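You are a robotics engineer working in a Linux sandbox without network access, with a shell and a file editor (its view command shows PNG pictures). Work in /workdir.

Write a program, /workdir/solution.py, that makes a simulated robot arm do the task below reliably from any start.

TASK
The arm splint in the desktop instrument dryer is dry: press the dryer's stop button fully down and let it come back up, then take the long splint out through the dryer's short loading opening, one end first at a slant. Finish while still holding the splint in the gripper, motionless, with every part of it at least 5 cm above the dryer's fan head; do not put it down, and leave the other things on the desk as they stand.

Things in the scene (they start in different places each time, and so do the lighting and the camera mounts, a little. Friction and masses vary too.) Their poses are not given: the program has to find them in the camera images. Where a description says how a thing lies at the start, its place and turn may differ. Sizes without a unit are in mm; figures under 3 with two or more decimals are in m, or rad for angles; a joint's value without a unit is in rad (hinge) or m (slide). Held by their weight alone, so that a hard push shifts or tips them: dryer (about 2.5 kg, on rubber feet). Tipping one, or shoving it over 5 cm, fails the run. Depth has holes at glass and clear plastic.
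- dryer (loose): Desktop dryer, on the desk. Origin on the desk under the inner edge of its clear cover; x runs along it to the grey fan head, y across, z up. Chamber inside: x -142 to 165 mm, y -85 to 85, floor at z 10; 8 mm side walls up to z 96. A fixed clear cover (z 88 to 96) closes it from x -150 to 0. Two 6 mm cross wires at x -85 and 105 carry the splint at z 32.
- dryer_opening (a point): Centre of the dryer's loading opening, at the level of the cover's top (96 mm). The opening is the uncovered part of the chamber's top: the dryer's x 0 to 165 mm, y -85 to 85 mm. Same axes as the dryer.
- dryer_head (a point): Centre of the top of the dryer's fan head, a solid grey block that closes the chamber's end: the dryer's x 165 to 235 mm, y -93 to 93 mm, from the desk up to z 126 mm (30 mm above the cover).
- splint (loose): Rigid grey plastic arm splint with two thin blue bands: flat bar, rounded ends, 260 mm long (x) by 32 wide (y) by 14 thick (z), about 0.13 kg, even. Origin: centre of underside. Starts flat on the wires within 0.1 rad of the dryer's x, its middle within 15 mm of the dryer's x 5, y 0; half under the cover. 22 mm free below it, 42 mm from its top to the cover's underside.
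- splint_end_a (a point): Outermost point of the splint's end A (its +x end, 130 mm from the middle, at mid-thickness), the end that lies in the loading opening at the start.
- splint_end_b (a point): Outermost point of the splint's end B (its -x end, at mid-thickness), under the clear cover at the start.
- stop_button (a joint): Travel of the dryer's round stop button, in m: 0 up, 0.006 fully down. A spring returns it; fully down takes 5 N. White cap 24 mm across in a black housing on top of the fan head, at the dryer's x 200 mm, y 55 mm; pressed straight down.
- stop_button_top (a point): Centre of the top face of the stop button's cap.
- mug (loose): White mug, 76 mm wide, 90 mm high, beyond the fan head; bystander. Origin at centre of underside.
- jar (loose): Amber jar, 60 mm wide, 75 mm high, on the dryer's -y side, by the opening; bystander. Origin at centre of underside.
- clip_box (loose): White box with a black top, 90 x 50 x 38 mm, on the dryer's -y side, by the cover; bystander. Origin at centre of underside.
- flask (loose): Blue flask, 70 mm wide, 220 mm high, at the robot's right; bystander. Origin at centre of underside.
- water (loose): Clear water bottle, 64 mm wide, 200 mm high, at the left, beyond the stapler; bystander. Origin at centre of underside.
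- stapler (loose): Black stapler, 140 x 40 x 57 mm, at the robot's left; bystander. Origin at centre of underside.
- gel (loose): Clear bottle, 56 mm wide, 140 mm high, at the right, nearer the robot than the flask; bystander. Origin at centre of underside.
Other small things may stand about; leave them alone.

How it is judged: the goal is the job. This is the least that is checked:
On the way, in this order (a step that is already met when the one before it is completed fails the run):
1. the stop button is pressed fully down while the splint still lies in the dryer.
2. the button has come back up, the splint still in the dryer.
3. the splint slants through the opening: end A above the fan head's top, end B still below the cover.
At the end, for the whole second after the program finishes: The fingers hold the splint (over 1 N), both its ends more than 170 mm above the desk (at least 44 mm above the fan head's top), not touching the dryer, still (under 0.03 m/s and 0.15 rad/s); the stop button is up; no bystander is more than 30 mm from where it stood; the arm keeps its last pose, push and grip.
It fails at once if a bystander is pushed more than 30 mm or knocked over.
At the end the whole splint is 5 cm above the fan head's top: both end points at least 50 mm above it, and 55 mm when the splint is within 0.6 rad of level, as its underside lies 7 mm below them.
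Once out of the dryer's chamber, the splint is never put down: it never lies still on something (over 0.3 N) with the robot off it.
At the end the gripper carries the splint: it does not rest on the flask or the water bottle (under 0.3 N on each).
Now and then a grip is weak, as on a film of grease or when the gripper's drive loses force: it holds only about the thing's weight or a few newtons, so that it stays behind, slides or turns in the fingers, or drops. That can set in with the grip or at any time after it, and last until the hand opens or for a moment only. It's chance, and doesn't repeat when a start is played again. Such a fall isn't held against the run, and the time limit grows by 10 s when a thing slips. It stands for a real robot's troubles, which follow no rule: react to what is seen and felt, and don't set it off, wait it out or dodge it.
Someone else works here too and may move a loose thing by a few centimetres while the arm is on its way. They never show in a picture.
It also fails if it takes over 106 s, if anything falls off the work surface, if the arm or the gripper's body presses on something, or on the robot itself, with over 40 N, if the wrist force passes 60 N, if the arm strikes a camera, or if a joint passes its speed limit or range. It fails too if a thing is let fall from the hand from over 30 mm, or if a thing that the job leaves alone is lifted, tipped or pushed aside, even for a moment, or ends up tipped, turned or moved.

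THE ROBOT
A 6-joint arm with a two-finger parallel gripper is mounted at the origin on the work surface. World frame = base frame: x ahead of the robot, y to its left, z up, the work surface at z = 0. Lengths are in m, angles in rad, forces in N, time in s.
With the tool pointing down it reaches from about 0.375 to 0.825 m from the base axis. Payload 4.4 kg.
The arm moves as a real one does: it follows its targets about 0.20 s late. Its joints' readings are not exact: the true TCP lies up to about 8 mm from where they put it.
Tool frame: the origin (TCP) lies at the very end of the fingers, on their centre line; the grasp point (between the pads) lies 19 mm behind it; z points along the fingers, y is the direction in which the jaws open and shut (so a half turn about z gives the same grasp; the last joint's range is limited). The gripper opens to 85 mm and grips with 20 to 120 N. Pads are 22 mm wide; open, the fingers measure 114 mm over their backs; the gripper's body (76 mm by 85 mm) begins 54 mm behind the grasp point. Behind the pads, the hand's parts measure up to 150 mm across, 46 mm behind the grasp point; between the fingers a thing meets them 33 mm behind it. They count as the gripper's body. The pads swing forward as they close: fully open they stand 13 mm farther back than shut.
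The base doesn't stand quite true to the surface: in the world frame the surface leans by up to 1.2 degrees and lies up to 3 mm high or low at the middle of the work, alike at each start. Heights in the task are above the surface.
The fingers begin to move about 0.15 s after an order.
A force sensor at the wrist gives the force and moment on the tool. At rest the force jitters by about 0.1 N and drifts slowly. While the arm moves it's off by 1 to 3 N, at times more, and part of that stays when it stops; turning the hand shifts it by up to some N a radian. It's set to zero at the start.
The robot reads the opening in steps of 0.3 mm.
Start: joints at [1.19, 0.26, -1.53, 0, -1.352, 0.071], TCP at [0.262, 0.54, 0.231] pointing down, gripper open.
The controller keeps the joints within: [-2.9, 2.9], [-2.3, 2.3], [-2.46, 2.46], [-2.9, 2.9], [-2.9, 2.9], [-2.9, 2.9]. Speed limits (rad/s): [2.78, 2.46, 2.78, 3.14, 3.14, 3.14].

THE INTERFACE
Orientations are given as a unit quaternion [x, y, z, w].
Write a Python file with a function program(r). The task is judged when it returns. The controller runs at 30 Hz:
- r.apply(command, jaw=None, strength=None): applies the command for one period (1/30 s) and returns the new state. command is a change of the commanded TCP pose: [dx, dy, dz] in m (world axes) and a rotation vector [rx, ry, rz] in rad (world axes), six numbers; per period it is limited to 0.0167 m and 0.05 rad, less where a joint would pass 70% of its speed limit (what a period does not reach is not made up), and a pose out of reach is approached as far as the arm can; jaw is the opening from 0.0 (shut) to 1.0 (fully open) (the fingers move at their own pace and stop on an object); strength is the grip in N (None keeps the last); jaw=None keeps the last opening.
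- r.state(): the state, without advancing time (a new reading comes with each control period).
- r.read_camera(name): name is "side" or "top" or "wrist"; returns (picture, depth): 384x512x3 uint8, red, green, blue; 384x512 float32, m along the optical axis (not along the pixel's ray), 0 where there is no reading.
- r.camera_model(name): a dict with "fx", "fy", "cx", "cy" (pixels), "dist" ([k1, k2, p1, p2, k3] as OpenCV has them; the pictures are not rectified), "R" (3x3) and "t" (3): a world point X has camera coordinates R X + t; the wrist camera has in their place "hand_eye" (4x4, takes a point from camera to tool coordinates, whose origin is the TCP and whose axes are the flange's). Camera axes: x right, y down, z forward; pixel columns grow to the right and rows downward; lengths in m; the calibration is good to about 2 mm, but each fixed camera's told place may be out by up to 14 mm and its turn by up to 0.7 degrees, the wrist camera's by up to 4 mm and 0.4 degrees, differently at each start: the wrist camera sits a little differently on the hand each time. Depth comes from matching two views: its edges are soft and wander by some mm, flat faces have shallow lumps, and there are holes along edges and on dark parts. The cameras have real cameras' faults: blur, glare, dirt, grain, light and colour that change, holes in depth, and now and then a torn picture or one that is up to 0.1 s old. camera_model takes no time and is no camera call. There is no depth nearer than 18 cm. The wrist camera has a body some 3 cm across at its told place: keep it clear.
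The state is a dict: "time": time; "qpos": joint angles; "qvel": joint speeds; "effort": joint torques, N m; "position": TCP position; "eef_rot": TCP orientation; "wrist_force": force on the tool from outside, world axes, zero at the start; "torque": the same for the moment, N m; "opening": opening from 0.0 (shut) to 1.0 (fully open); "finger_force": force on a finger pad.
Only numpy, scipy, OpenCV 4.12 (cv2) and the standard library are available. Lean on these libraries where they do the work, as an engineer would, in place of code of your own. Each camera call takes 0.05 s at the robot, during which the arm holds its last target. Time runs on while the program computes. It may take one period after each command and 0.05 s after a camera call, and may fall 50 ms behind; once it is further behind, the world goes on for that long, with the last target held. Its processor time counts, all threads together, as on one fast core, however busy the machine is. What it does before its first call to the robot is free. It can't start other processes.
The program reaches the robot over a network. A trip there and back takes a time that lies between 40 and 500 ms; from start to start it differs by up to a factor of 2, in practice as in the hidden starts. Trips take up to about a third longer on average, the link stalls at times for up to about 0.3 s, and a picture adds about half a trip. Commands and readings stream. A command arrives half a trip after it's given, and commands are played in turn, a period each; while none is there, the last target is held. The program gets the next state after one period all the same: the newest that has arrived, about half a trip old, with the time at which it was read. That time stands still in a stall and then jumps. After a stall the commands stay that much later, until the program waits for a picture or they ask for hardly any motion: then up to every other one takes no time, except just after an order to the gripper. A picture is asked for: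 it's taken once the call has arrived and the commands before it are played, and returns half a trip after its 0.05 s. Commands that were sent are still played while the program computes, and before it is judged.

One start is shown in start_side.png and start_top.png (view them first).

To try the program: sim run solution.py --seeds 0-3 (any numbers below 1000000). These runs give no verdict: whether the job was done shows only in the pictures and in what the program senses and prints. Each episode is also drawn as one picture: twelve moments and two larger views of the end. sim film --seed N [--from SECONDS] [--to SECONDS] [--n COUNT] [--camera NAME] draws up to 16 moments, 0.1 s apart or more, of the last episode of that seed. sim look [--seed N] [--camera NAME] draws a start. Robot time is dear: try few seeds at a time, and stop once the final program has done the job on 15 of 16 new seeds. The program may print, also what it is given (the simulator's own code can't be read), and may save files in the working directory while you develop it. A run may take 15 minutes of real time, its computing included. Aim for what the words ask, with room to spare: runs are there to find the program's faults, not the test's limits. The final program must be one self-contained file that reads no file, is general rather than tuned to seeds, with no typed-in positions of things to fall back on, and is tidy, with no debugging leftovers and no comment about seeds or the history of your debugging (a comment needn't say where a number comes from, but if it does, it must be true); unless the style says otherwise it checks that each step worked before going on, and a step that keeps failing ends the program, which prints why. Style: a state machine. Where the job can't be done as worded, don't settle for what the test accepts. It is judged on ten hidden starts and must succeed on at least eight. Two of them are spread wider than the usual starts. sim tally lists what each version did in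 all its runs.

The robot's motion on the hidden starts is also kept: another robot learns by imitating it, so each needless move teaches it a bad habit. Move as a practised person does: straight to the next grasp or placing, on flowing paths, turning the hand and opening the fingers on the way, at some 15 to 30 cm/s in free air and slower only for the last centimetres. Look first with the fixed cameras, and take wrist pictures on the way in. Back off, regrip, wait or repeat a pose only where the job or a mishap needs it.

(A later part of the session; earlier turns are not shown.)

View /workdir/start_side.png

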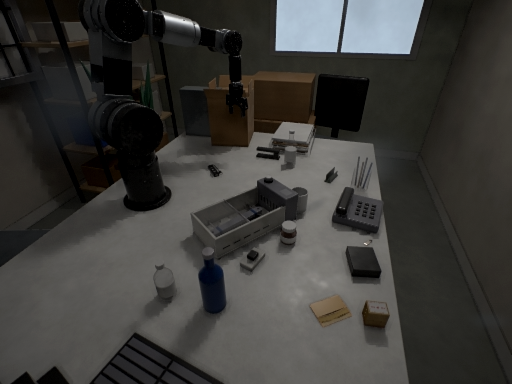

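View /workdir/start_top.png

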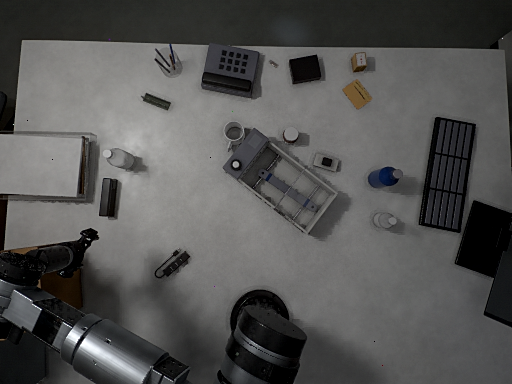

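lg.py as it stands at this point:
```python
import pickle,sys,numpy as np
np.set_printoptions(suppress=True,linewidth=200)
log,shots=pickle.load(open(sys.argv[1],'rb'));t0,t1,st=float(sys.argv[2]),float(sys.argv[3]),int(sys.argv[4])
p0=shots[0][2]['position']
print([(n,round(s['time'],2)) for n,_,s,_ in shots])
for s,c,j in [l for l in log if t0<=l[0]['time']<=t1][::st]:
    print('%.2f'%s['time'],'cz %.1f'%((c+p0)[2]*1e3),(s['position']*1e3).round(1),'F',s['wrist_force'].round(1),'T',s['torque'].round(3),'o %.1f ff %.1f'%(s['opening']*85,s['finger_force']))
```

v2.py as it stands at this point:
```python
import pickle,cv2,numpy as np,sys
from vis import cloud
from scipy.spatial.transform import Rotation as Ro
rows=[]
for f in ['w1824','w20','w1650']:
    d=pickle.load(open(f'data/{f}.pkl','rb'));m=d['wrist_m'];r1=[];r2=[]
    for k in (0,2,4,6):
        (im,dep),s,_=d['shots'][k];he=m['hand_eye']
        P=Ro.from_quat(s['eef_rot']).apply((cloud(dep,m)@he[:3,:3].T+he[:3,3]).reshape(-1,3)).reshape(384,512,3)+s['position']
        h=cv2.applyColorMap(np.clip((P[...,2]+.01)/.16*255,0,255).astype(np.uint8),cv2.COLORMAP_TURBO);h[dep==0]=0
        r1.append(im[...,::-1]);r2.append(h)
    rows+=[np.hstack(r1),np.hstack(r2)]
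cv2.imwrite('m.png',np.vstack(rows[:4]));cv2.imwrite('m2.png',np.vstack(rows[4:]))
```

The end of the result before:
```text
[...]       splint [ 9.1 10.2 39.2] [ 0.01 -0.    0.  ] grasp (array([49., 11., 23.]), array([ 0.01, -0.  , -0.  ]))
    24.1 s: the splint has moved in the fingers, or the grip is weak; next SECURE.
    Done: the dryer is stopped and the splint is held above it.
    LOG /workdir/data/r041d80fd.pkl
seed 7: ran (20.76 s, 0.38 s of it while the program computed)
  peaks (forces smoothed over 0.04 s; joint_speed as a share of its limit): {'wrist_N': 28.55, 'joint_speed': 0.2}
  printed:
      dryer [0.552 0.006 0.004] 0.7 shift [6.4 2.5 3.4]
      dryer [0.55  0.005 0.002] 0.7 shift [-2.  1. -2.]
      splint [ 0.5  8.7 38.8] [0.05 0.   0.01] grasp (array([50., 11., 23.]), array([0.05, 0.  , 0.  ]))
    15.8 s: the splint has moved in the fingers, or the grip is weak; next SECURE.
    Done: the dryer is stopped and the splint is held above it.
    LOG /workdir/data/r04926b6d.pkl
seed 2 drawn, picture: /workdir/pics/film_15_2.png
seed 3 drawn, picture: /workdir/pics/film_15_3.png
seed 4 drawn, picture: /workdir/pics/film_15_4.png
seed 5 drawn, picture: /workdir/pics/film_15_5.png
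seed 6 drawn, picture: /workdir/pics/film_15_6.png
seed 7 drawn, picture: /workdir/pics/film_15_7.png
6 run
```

```bash
cd /workdir; python3 lg.py data/r041d80fd.pkl 11 30 5 | cut -c1-130; python3 lg.py data/r04926b6d.pkl 10 21 4 | cut -c1-130
cat > shots.py <<'E'
exec(open('solution.py').read())
import pickle,sys
ims=[]
for a in sys.argv[1:]:
    f,*ks=a.split(':');log,sh=pickle.load(open(f'data/{f}.pkl','rb'))
    for k in (map(int,ks) if ks else range(1,len(sh))):
        n,(im,dep),s,m=sh[k];v=View(im,dep,m,None);im=im[...,::-1].copy()
        if n=='wrist': cv2.polylines(im,v.blue_patches(),True,(0,0,255))
        cv2.putText(im,f"{f} {k} {s['time']:.1f}",(5,15),0,.5,(0,255,0));ims.append(im)
while len(ims)%4: ims.append(ims[0]*0)
cv2.imwrite('m.png',np.vstack([np.hstack(ims[i:i+4]) for i in range(0,len(ims),4)]))
E
python3 shots.py r041d80fd:2:3:4:5:6:7 r04926b6d
```

View /workdir/m.png

View /workdir/pics/film_15_6.png

```text
[('top', 0.47), ('wrist', 4.51), ('wrist', 10.48), ('wrist', 17.51), ('wrist', 24.14), ('wrist', 26.74), ('side', 27.38), ('wrist'
11.04 cz 121.7 [537.6 -89.5 150.8] F [-0.5  0.1  0.6] T [-0.002  0.017 -0.025] o 51.9 ff 0.0
11.21 cz 93.9 [537.7 -89.5 151.2] F [-0.1 -0.1  0.3] T [-0.009  0.009 -0.009] o 51.9 ff 0.0
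11.36 cz 68.1 [537.9 -89.6 151.2] F [-0.2 -0.2  0.5] T [-0.01   0.001 -0.011] o 51.9 ff 0.0
11.53 cz 49.2 [537.6 -90.7 146.8] F [0.4 0.3 0.9] T [ 0.015 -0.013 -0.003] o 51.9 ff 0.0
11.68 cz 35.9 [533.1 -93.8 130.1] F [1.  0.1 0.6] T [ 0.002  0.01  -0.004] o 51.9 ff 0.0
11.88 cz 28.2 [524.  -97.1  94.2] F [-0.3 -0.5  1. ] T [-0.016  0.004  0.003] o 51.9 ff 0.0
12.03 cz 27.3 [522.1 -97.7  70.4] F [-0.8 -0.1 -0.2] T [ 0.016  0.003 -0.009] o 51.9 ff 0.0
12.22 cz 27.3 [522.6 -97.8  48.3] F [-0.1  0.1  0.4] T [-0.033  0.002 -0.007] o 51.9 ff 0.0
12.38 cz 27.3 [523.1 -97.8  37. ] F [ 0.2 -0.   0.3] T [-0.005  0.015 -0.009] o 51.9 ff 0.0
12.55 cz 27.3 [522.9 -97.7  29.5] F [ 0.2 -0.2  0.3] T [-0.022 -0.     0.006] o 51.9 ff 0.0
12.72 cz 27.3 [523.5 -97.8  28.4] F [-0.1 -0.  -0.1] T [-0.006  0.     0.003] o 51.9 ff 0.0
12.86 cz 27.3 [523.8 -97.8  28.4] F [ 0.1 -0.2 -0.2] T [ 0.021 -0.    -0.014] o 35.0 ff 0.0
13.06 cz 28.2 [523.9 -98.   28.5] F [ 2.   5.1 20.9] T [ 0.912 -0.324  0.05 ] o 30.3 ff 78.6
13.21 cz 37.6 [523.7 -98.   28.4] F [ 0.3  0.  -1. ] T [ 0.02  -0.041 -0.008] o 31.7 ff 12.0
13.38 cz 55.6 [523.8 -98.   28.4] F [ 0.  -0.  -0.7] T [ 0.006  0.01  -0.004] o 31.7 ff 9.0
13.47 cz 69.9 [523.7 -98.2  28.4] F [-0.1 -0.  -0.6] T [ 0.017 -0.01  -0.017] o 31.7 ff 9.0
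13.72 cz 80.0 [523.8 -98.8  28.6] F [ 0.3 -0.  -1.4] T [ 0.046 -0.013 -0.015] o 31.7 ff 8.9
13.86 cz 87.6 [522.2 -98.4  35.1] F [ 0.2 -0.6 -0.5] T [-0.037 -0.002  0.003] o 31.7 ff 7.2
14.05 cz 93.5 [526.4 -91.6  56.7] F [ 0.1 -0.   0.2] T [-0.053  0.057 -0.014] o 18.9 ff 0.0
14.20 cz 97.7 [532.7 -87.5  72.2] F [0.  0.1 1.2] T [-0.104  0.1   -0.004] o 0.0 ff 0.0
14.39 cz 97.7 [537.7 -82.5  82.9] F [-1.  -0.3  0.6] T [-0.156  0.134 -0.006] o 0.0 ff 0.0
14.53 cz 98.0 [541.4 -77.8  88. ] F [-0.5 -0.5  0.2] T [-0.178  0.174 -0.019] o 0.0 ff 0.0
14.59 cz 109.2 [543.5 -75.3  90. ] F [0.1 0.2 0.6] T [-0.194  0.175 -0.003] o 0.0 ff 0.0
14.88 cz 131.3 [552.  -68.1  96.7] F [-0.1  0.3  0.6] T [-0.226  0.197  0.001] o 20.8 ff 0.0
14.98 cz 153.7 [553.3 -66.7  97.2] F [-0.4 -0.1  0.4] T [-0.227  0.208 -0.018] o 35.5 ff 0.0
15.22 cz 175.9 [554.3 -65.8  97.7] F [0.1 0.1 0.4] T [-0.24   0.198  0.005] o 51.9 ff 0.0
15.38 cz 187.1 [555.  -66.9  99.5] F [ 0.2  0.9 -0.2] T [-0.203  0.221  0.023] o 51.9 ff 0.0
15.55 cz 187.7 [550.  -70.8 113.6] F [-0.1  0.3 -1. ] T [-0.223  0.218 -0.003] o 51.9 ff 0.0
15.72 cz 195.5 [542.4 -79.5 137.4] F [-0.3  0.4  0.4] T [-0.214  0.22  -0.009] o 51.9 ff 0.0
15.84 cz 218.1 [534.8 -85.  153.4] F [ 0.1 -0.6 -0. ] T [-0.229  0.189  0.017] o 51.9 ff 0.0
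16.05 cz 245.6 [526.2 -94.2 177.3] F [-0.8  0.1  1.1] T [-0.22   0.221 -0.004] o 51.9 ff 0.0
16.21 cz 267.3 [525.7 -98.1 187.6] F [ 0.  -0.5  0.9] T [-0.227  0.213 -0.004] o 51.9 ff 0.0
16.38 cz 273.9 [ 522.5 -100.3  188.7] F [-0.4 -0.6 -0.1] T [-0.254  0.229  0.002] o 51.9 ff 0.0
16.52 cz 274.1 [523.2 -97.8 198.5] F [-0.5 -0.3 -0.1] T [-0.236  0.237 -0.013] o 51.9 ff 0.0
16.70 cz 274.1 [531.5 -89.6 228.7] F [ 0.3 -0.7  0.2] T [-0.129  0.114 -0.013] o 51.9 ff 0.0
17.74 cz 272.3 [548.7 -73.3 275.3] F [-0.3 -0.  -0. ] T [0.017 0.014 0.002] o 51.9 ff 0.0
17.91 cz 256.1 [548.7 -73.1 275.3] F [-0.3  0.1 -0.1] T [ 0.013  0.001 -0.014] o 51.9 ff 0.0
18.07 cz 228.1 [548.8 -73.  275.3] F [-0.3  0.1 -0.1] T [ 0.018  0.008 -0.009] o 51.9 ff 0.0
18.23 cz 199.4 [548.8 -73.  275.3] F [-0.2  0.2 -0.1] T [ 0.023  0.008 -0.009] o 51.9 ff 0.0
18.41 cz 170.7 [550.2 -73.6 272.2] F [0.7 0.3 1.2] T [-0.018 -0.051  0.006] o 51.9 ff 0.0
18.57 cz 142.8 [544.7 -74.1 253.4] F [ 0.4  0.8 -0.1] T [ 0.028 -0.012 -0.002] o 51.9 ff 0.0
18.73 cz 116.0 [536.3 -77.8 227.3] F [-0.1  0.6  1. ] T [-0.001  0.007 -0.018] o 51.9 ff 0.0
18.88 cz 89.3 [529.  -82.1 201.6] F [-0.8  0.3  0.4] T [ 0.019 -0.004 -0.004] o 51.9 ff 0.0
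19.07 cz 65.2 [521.2 -86.3 170.4] F [-0.2  0.7  0.4] T [ 0.013 -0.005 -0.012] o 51.9 ff 0.0
19.19 cz 48.9 [517.4 -88.2 149.5] F [-1.3  0.2  0.8] T [0.007 0.008 0.005] o 51.9 ff 0.0
19.39 cz 36.8 [515.6 -89.8 117.1] F [-0.1 -0.1  0.4] T [ 0.006 -0.013 -0.007] o 51.9 ff 0.0
19.55 cz 31.9 [514.9 -90.5  91.6] F [ 0.3 -0.5  0.3] T [-0.002 -0.02   0.008] o 51.9 ff 0.0
19.72 cz 31.7 [514.1 -91.3  67.3] F [0.  0.3 1.2] T [ 0.005 -0.    -0.007] o 51.9 ff 0.0
19.84 cz 31.7 [514.1 -92.2  53.5] F [ 0.3  0.3 -0.6] T [ 0.01  -0.    -0.005] o 51.9 ff 0.0
20.00 cz 31.7 [514.5 -92.9  41.3] F [0.1 0.5 1. ] T [ 0.015 -0.003 -0.016] o 51.9 ff 0.0
20.15 cz 31.7 [514.2 -93.1  34.5] F [0.  0.6 0.5] T [ 0.002  0.    -0.006] o 51.9 ff 0.0
20.39 cz 31.7 [515.  -93.3  32.9] F [ 0.3 -0.5  0.9] T [-0.062 -0.084 -0.02 ] o 37.5 ff 0.1
20.54 cz 32.1 [515.2 -93.5  33.1] F [ 2.8  3.5 24.6] T [ 0.548 -0.566  0.022] o 30.0 ff 77.3
20.68 cz 39.2 [515.2 -93.4  33.1] F [ 2.8  3.6 24.6] T [ 0.548 -0.572  0.015] o 30.0 ff 77.3
20.82 cz 56.2 [515.2 -93.4  33.1] F [ 3.   3.6 24.6] T [ 0.544 -0.557  0.02 ] o 30.0 ff 77.3
21.08 cz 71.9 [515.3 -93.4  33.1] F [ 2.9  3.6 24.5] T [ 0.535 -0.563  0.024] o 30.0 ff 77.3
21.24 cz 82.8 [515.3 -93.5  33.2] F [ 2.2  3.2 16.3] T [ 0.49  -0.412  0.058] o 30.0 ff 77.4
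21.41 cz 91.0 [515.6 -92.4  39.8] F [-0.4  0.1 -2.1] T [ 0.051  0.009 -0.006] o 29.7 ff 78.8
21.57 cz 97.3 [519.4 -87.1  56.9] F [-0.7 -0.5 -1.4] T [-0.004  0.059  0.005] o 29.7 ff 78.8
21.74 cz 104.3 [528.1 -83.   75.7] F [-0.7 -0.1 -0.4] T [-0.091  0.087 -0.004] o 29.7 ff 78.8
21.92 cz 116.9 [533.5 -79.3  86.2] F [-0.3  1.  -1. ] T [-0.141  0.148 -0.014] o 29.7 ff 78.8
22.05 cz 129.7 [536.7 -75.8  91. ] F [-0.4 -0.1 -1.6] T [-0.17   0.213 -0.018] o 29.7 ff 78.8
22.23 cz 140.4 [543.1 -69.2  97.2] F [-0.4 -0.1 -1.2] T [-0.26   0.239  0.003] o 29.7 ff 78.8
22.39 cz 153.0 [551.6 -61.8 104.3] F [ 0.  -0.3 -2.3] T [-0.292  0.282 -0.008] o 29.7 ff 78.8
22.54 cz 176.0 [558.7 -54.6 109.8] F [-0.5  0.2 -1.3] T [-0.34   0.316 -0.026] o 29.7 ff 78.8
22.73 cz 207.6 [572.2 -43.9 123. ] F [-0.5  0.4 -1.6] T [-0.365  0.363 -0.017] o 29.7 ff 78.8
22.82 cz 240.9 [583.7 -35.8 133.6] F [ 0.4  0.2 -2.1] T [-0.36   0.327 -0.023] o 29.7 ff 78.8
23.08 cz 274.3 [603.7 -12.6 154.9] F [ 0.2  0.1 -1.7] T [-0.333  0.319 -0.008] o 29.7 ff 78.8
23.23 cz 300.2 [606.5  -7.9 168.1] F [ 0.2 -0.7 -2. ] T [-0.391  0.379 -0.01 ] o 29.7 ff 78.8
24.18 cz 303.3 [612.4  -2.8 304.8] F [-0.  -0.1 -1.2] T [-0.377  0.359  0.003] o 29.7 ff 78.8
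24.35 cz 304.0 [612.1  -2.8 304.7] F [ 0.2 -0.  -1.5] T [-0.375  0.355 -0.004] o 29.7 ff 78.8
24.50 cz 310.3 [612.   -2.7 304.7] F [ 0.1 -0.3 -1.5] T [-0.385  0.355  0.007] o 29.7 ff 78.8
24.68 cz 325.4 [612.   -2.7 303.8] F [-0.   0.2 -1.5] T [-0.36   0.332  0.007] o 28.6 ff 122.7
24.84 cz 342.6 [612.4  -2.8 303.8] F [-0.1  0.2 -1.4] T [-0.378  0.343 -0.   ] o 28.6 ff 122.7
25.00 cz 355.9 [612.1  -2.8 305.4] F [ 0.1 -0.3 -1.7] T [-0.381  0.372 -0.012] o 28.6 ff 122.7
25.18 cz 366.8 [611.2  -2.7 311.9] F [ 0.6  0.9 -1.8] T [-0.388  0.349  0.002] o 28.6 ff 122.7
25.32 cz 374.2 [609.   -2.6 326. ] F [ 0.4  0.6 -0.8] T [-0.317  0.333  0.007] o 28.6 ff 122.7
25.52 cz 376.9 [600.7 -14.  348.6] F [ 1.  -0.1 -1.7] T [-0.312  0.323 -0.012] o 28.6 ff 122.7
25.68 cz 377.1 [588.2 -28.3 358.4] F [-0.3  0.  -1.5] T [-0.369  0.354  0.004] o 28.6 ff 122.7
25.82 cz 377.1 [577.4 -41.3 365.7] F [ 0.3 -0.1 -0.8] T [-0.393  0.38  -0.   ] o 28.6 ff 122.7
[('top', 0.38), ('wrist', 4.0), ('wrist', 9.91), ('wrist', 15.78), ('wrist', 18.2), ('side', 18.77), ('wrist', 19.3)]
10.03 cz 148.6 [598.2  47.  149.6] F [ 0.  -0.   0.2] T [ 0.011  0.008 -0.006] o 51.9 ff 0.0
10.18 cz 145.2 [598.2  46.9 149.5] F [0. 0. 0.] T [ 0.006 -0.004  0.012] o 51.9 ff 0.0
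10.33 cz 130.8 [598.2  46.8 149.5] F [0.  0.2 0. ] T [ 0.018  0.01  -0.007] o 51.9 ff 0.0
10.45 cz 109.0 [598.2  46.8 149.4] F [0.  0.1 0.2] T [ 0.009 -0.002  0.005] o 51.9 ff 0.0
10.59 cz 87.0 [598.3  46.8 148.9] F [0.2 0.2 0.5] T [ 0.015  0.003 -0.002] o 51.9 ff 0.0
10.72 cz 66.4 [597.5  46.7 145.8] F [-0.7  0.1  0.5] T [-0.005  0.013 -0.005] o 51.9 ff 0.0
10.86 cz 50.3 [595.   45.9 135.5] F [-0.2 -0.   1.7] T [-0.009 -0.017  0.01 ] o 51.9 ff 0.0
10.99 cz 38.8 [588.   45.  115.3] F [1.2 0.4 0.3] T [-0.007  0.003  0.004] o 51.9 ff 0.0
11.12 cz 29.5 [582.1  45.4  92. ] F [-0.9  0.4 -0.9] T [ 0.011  0.019 -0.012] o 51.9 ff 0.0
11.25 cz 25.1 [580.8  45.7  72.2] F [-1.1 -0.4  0.6] T [-0.012  0.014  0.001] o 51.9 ff 0.0
11.36 cz 24.6 [580.9  46.3  57.3] F [-0.1  0.3 -0.2] T [ 0.001 -0.004  0.   ] o 51.9 ff 0.0
11.37 cz 24.6 [580.9  46.4  56.2] F [-0.3  0.5 -0.8] T [-0.004 -0.002 -0.005] o 51.9 ff 0.0
11.66 cz 24.6 [581.3  47.   32.2] F [-0.1  0.2 -0.1] T [ 0.012  0.001 -0.004] o 51.9 ff 0.0
11.80 cz 24.6 [581.3  47.   27.5] F [-0.2 -0.4 -0.3] T [ 0.007  0.021 -0.004] o 51.9 ff 0.0
11.89 cz 24.6 [581.6  47.1  26.8] F [-0.5  0.3 -0.4] T [0.    0.    0.016] o 51.9 ff 0.0
12.03 cz 24.6 [582.3  47.2  26.8] F [-0.1 -0.1 -0.3] T [ 0.001 -0.008  0.007] o 51.9 ff 0.0
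12.19 cz 24.6 [582.2  47.2  26.3] F [ 0.3 -0.3  0.1] T [ 0.002 -0.006 -0.002] o 35.0 ff 0.0
12.32 cz 25.0 [582.3  46.9  26.1] F [ 1.9  4.6 28. ] T [ 0.841 -0.264 -0.09 ] o 30.3 ff 79.6
12.45 cz 29.8 [582.3  46.9  26.1] F [ 1.8  4.6 28. ] T [ 0.825 -0.272 -0.097] o 30.3 ff 79.6
12.59 cz 41.5 [582.2  46.9  26.1] F [ 1.8  4.8 27.8] T [ 0.849 -0.273 -0.105] o 30.3 ff 79.6
12.71 cz 55.5 [582.3  46.9  26.1] F [ 1.8  4.7 28. ] T [ 0.847 -0.264 -0.097] o 30.3 ff 79.6
12.85 cz 66.6 [582.3  46.9  26.1] F [ 2.   4.7 27.9] T [ 0.824 -0.272 -0.103] o 30.3 ff 79.6
12.98 cz 75.9 [582.3  46.8  26.1] F [ 1.8  4.4 22.8] T [ 0.797 -0.269 -0.086] o 30.3 ff 79.1
13.12 cz 83.4 [583.4  48.   30.5] F [-0.  -0.6 -1.2] T [-0.011 -0.06   0.002] o 30.3 ff 79.1
13.25 cz 89.7 [587.7  55.4  43.7] F [ 0.   0.9 -1.7] T [ 0.036 -0.002  0.014] o 30.3 ff 79.1
13.40 cz 95.1 [598.3  60.2  62.4] F [-0.7 -1.1 -1.4] T [-0.044  0.048 -0.007] o 30.3 ff 79.1
13.53 cz 101.2 [604.5  63.2  74.1] F [-0.3 -0.5 -1.6] T [-0.07   0.107 -0.003] o 30.3 ff 79.1
13.66 cz 110.7 [608.5  65.5  82.2] F [-0.4 -0.8 -1.7] T [-0.127  0.14  -0.001] o 30.3 ff 79.1
13.79 cz 122.2 [611.9  68.   88. ] F [ 0.2 -0.3 -0.7] T [-0.134  0.172  0.001] o 30.3 ff 79.1
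13.93 cz 132.3 [616.7  72.1  93.7] F [-0.3 -0.1 -2.1] T [-0.195  0.221  0.011] o 30.3 ff 79.1
14.06 cz 141.2 [622.6  77.1  99.1] F [-0.6 -0.5 -1.3] T [-0.216  0.268 -0.003] o 30.3 ff 79.1
14.19 cz 151.5 [630.7  83.2 107. ] F [-0.5 -0.6 -0.5] T [-0.245  0.326 -0.007] o 30.3 ff 79.1
14.33 cz 167.7 [637.4  90.1 114.3] F [-1.   0.  -1.9] T [-0.225  0.367  0.031] o 30.3 ff 79.1
14.44 cz 190.8 [647.6  93.3 124.3] F [-1.1 -0.8 -2.6] T [-0.338  0.396 -0.019] o 30.3 ff 79.1
14.59 cz 217.2 [670.4 104.3 144.2] F [ 1.5  0.3 -0.7] T [-0.251  0.257 -0.023] o 30.3 ff 79.1
14.72 cz 243.8 [679.8 114.5 150.7] F [ 0.1  0.1 -0.8] T [-0.257  0.324 -0.006] o 30.3 ff 79.1
14.86 cz 270.5 [684.8 122.6 158.3] F [ 0.6  0.3 -1.3] T [-0.298  0.367 -0.01 ] o 30.3 ff 79.1
14.99 cz 295.1 [686.5 125.1 174.7] F [-1.5 -0.3 -1.7] T [-0.306  0.386  0.001] o 30.3 ff 79.1
15.09 cz 304.3 [688.3 125.5 197.1] F [ 0.6 -0.3 -0.2] T [-0.305  0.362 -0.006] o 30.3 ff 79.1
15.81 cz 304.5 [690.6 127.5 306.3] F [-0.1  0.1 -1.3] T [-0.292  0.367  0.006] o 30.3 ff 79.1
15.98 cz 305.1 [690.  127.5 306. ] F [-0.3 -0.  -1.1] T [-0.303  0.36  -0.004] o 30.3 ff 79.1
16.12 cz 309.4 [689.9 127.5 305.9] F [ 0.5  0.3 -1.8] T [-0.315  0.362 -0.017] o 29.2 ff 123.3
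16.25 cz 319.8 [689.8 127.5 305.9] F [-0.3  0.1 -1. ] T [-0.273  0.366 -0.   ] o 29.2 ff 121.7
16.38 cz 334.0 [689.7 127.5 305.2] F [-0.1 -0.1 -1.3] T [-0.299  0.358  0.005] o 29.2 ff 121.7
16.52 cz 347.1 [690.  127.6 306. ] F [ 0.2 -0.1 -1.2] T [-0.287  0.363 -0.006] o 29.2 ff 121.7
16.66 cz 357.1 [689.6 127.6 308.9] F [ 0.2  0.1 -0.9] T [-0.291  0.368 -0.007] o 29.2 ff 121.8
16.80 cz 365.7 [688.3 127.6 316.7] F [ 0.8 -0.4 -1.7] T [-0.308  0.359 -0.014] o 29.2 ff 121.8
16.93 cz 373.3 [684.3 127.1 332. ] F [ 0.1  0.6 -1.3] T [-0.253  0.333 -0.01 ] o 29.2 ff 121.8
17.02 cz 378.5 [679.7 122.6 344.5] F [ 0.3  0.2 -1.8] T [-0.264  0.371  0.014] o 29.2 ff 121.8
17.19 cz 380.9 [669.2 107.3 366.4] F [ 0.6 -0.5  0.6] T [-0.263  0.307 -0.016] o 29.2 ff 121.9
17.32 cz 381.4 [655.   96.1 370.2] F [ 0.3 -0.1 -1. ] T [-0.295  0.384  0.016] o 29.2 ff 121.9
17.47 cz 381.4 [641.3  86.3 373.5] F [-0.2 -1.1 -2.1] T [-0.312  0.376 -0.007] o 29.2 ff 121.9
17.59 cz 381.4 [633.7  79.9 379. ] F [-0.5 -0.6 -0.9] T [-0.294  0.361 -0.005] o 29.2 ff 121.9
```

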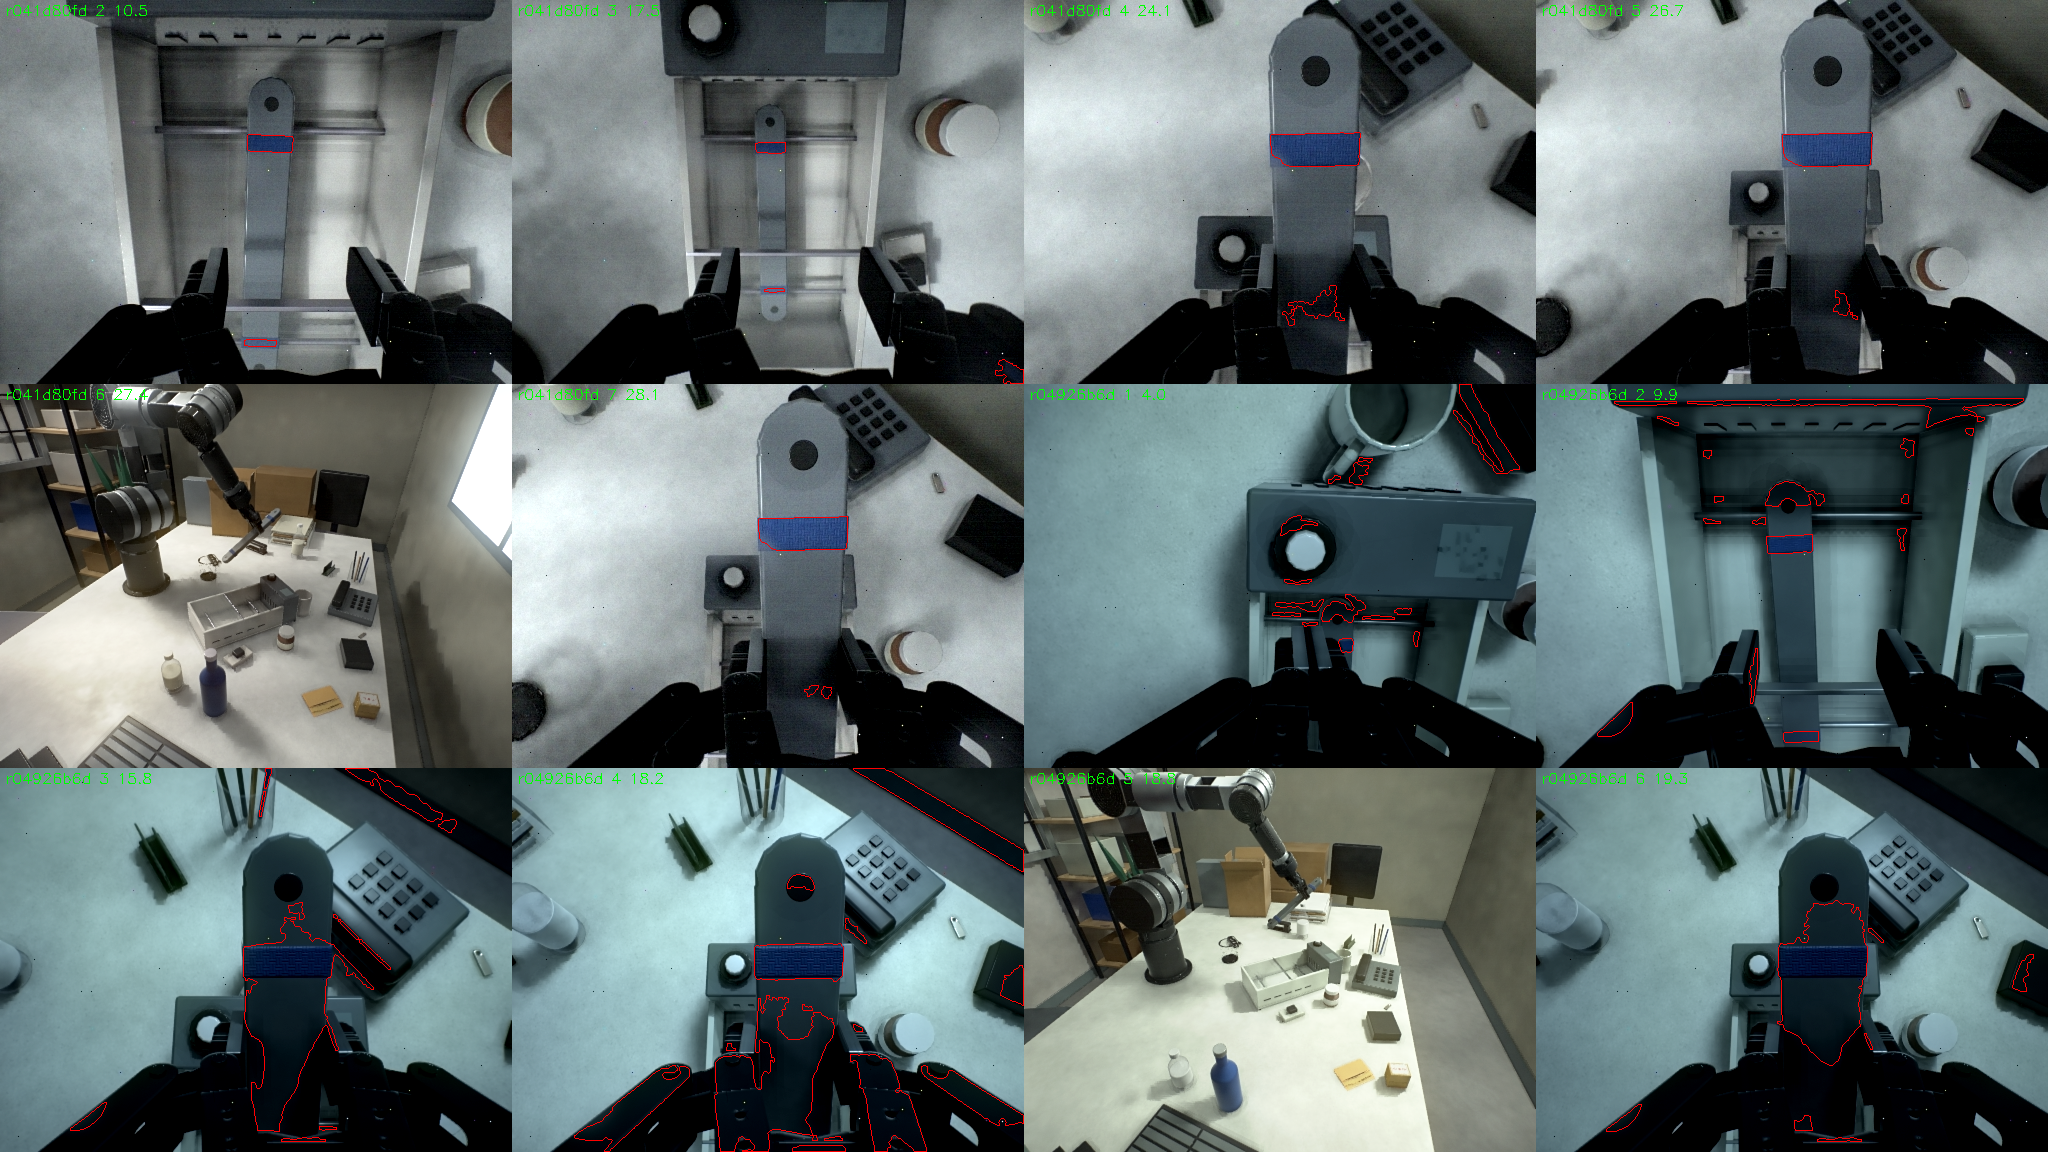

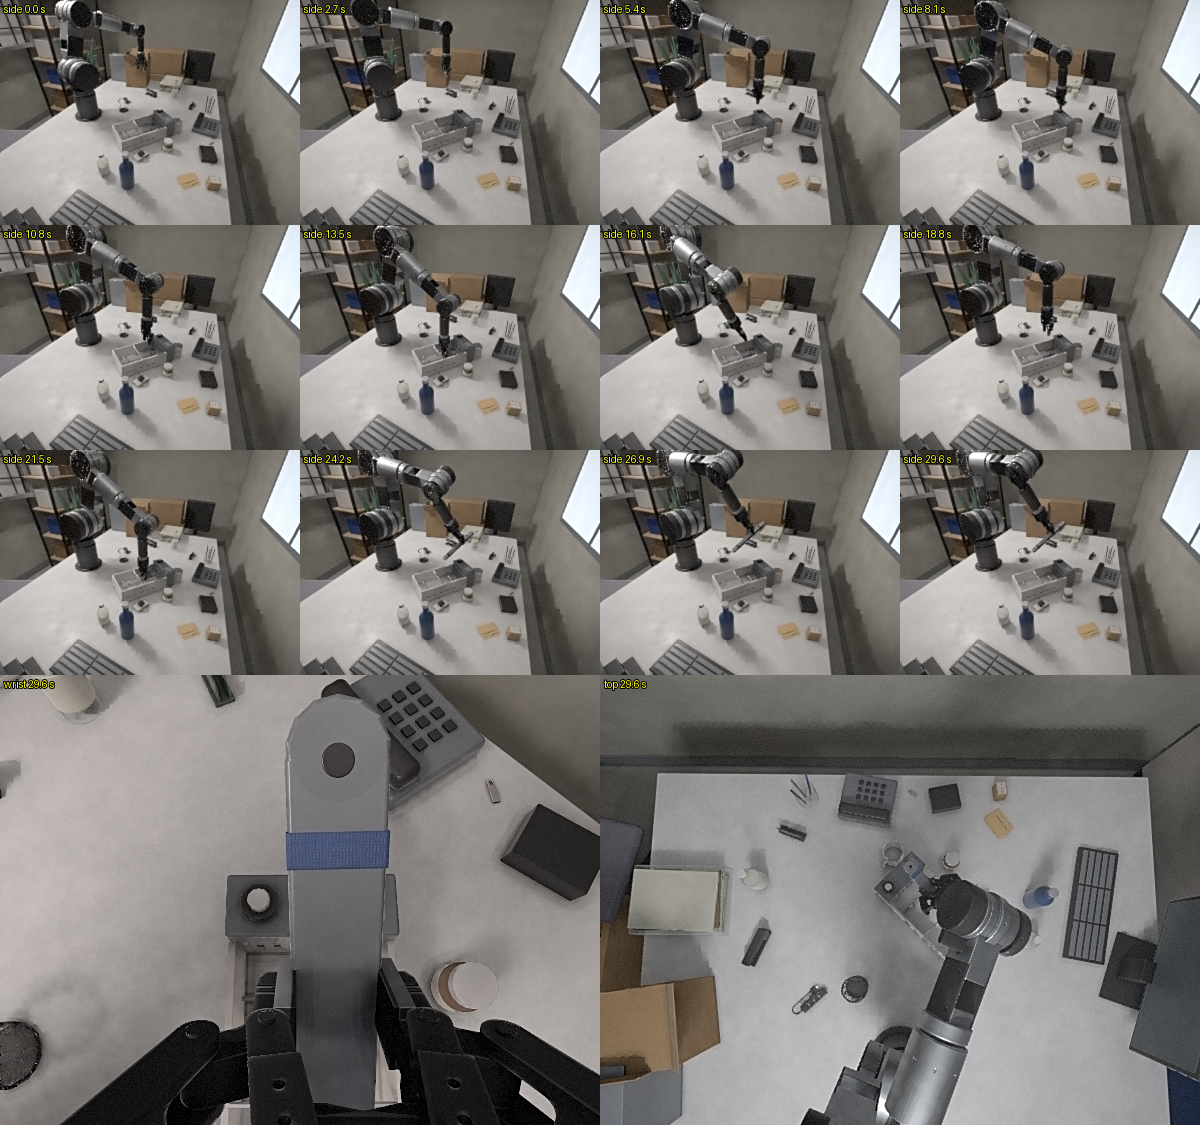

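```bash
cd /workdir; cat > t4.py <<'E'
exec(open('solution.py').read())
import pickle,glob
def mk(sh):
    n,(im,dep),s,m=sh;T=Pose(s['position'],Rotation.from_quat(s['eef_rot']))
    if n=='wrist': he=m['hand_eye'];P=T*Pose(he[:3,3],Rotation.from_matrix(he[:3,:3]))
    else: P=Pose(m['t'],Rotation.from_matrix(m['R'])).inv()
    return View(im,dep,m,P),T
if __name__=='__main__':
  ims=[]
  for f in sorted(glob.glob('data/r*.pkl')):
    log,sh=pickle.load(open(f,'rb'))
    k=[i for i,s in enumerate(sh) if s[0]=='wrist' and s[2]['finger_force']>20 and s[2]['position'][2]>.2][0]
    j=[i for i,s in enumerate(sh) if s[0]=='wrist' and s[2]['opening']>.5][-1]
    D=find_dryer(mk(sh[0])[0]);v,_=mk(sh[j]);D=refine_dryer(v,D);S,o=find_splint(v,D);inh=choose_grasp(S,o).inv()*S
    v,T=mk(sh[k]);camera=(T*inh).inv()*v.pose
    sm=cv2.GaussianBlur(v.picture,(5,5),0).astype(np.float32);r,g,b=np.moveaxis(np.log(sm+12),-1,0)
    for patch in v.blue_patches():
        rays = camera.R.apply(v.rays(patch));x, y, _ = 1e3*(camera.p + rays * ((HALF_THICK - camera.p[2]) / rays[:, 2:])).T
        if np.ptp(y)>20 and abs(y.mean())<20: print(f,round((x.min()+x.max())/2,1),np.ptp(x).round(1),np.ptp(y).round(1),y.mean().round(1))
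    F=b-g;F=F-np.median(F[:256]);a=cv2.applyColorMap(np.uint8(np.clip(F*255/.8,0,255)),cv2.COLORMAP_TURBO)
    v,_=mk(sh[j]);sm=cv2.GaussianBlur(v.picture,(5,5),0).astype(np.float32);r,g,b=np.moveaxis(np.log(sm+12),-1,0);F=b-g;F=F-np.median(F[:256]);c=cv2.applyColorMap(np.uint8(np.clip(F*255/.8,0,255)),cv2.COLORMAP_TURBO)
    ims.append(np.vstack([a[:,160:400],c[:,160:400]]))
  cv2.imwrite('m.png',np.hstack(ims))
E
python3 t4.py
```

View /workdir/m.png

```text
data/r03e8aaff.pkl 86.4 11.9 31.9 -1.1
data/r041d80fd.pkl 30.8 18.8 25.3 -1.0
data/r041d80fd.pkl 94.0 11.9 31.1 0.0
data/r045cc89b.pkl 86.5 12.3 31.8 -1.5
data/r04842ff5.pkl 86.5 12.2 31.7 -3.4
data/r04926b6d.pkl 57.9 92.3 48.1 -4.4
data/r04acfc85.pkl 87.6 11.5 31.3 -4.8
data/r04d21b08.pkl 49.6 15.1 27.8 2.4
data/r04d21b08.pkl 86.4 13.3 31.9 -0.5
data/r05d9a05b.pkl 87.5 12.0 31.8 -6.4
```

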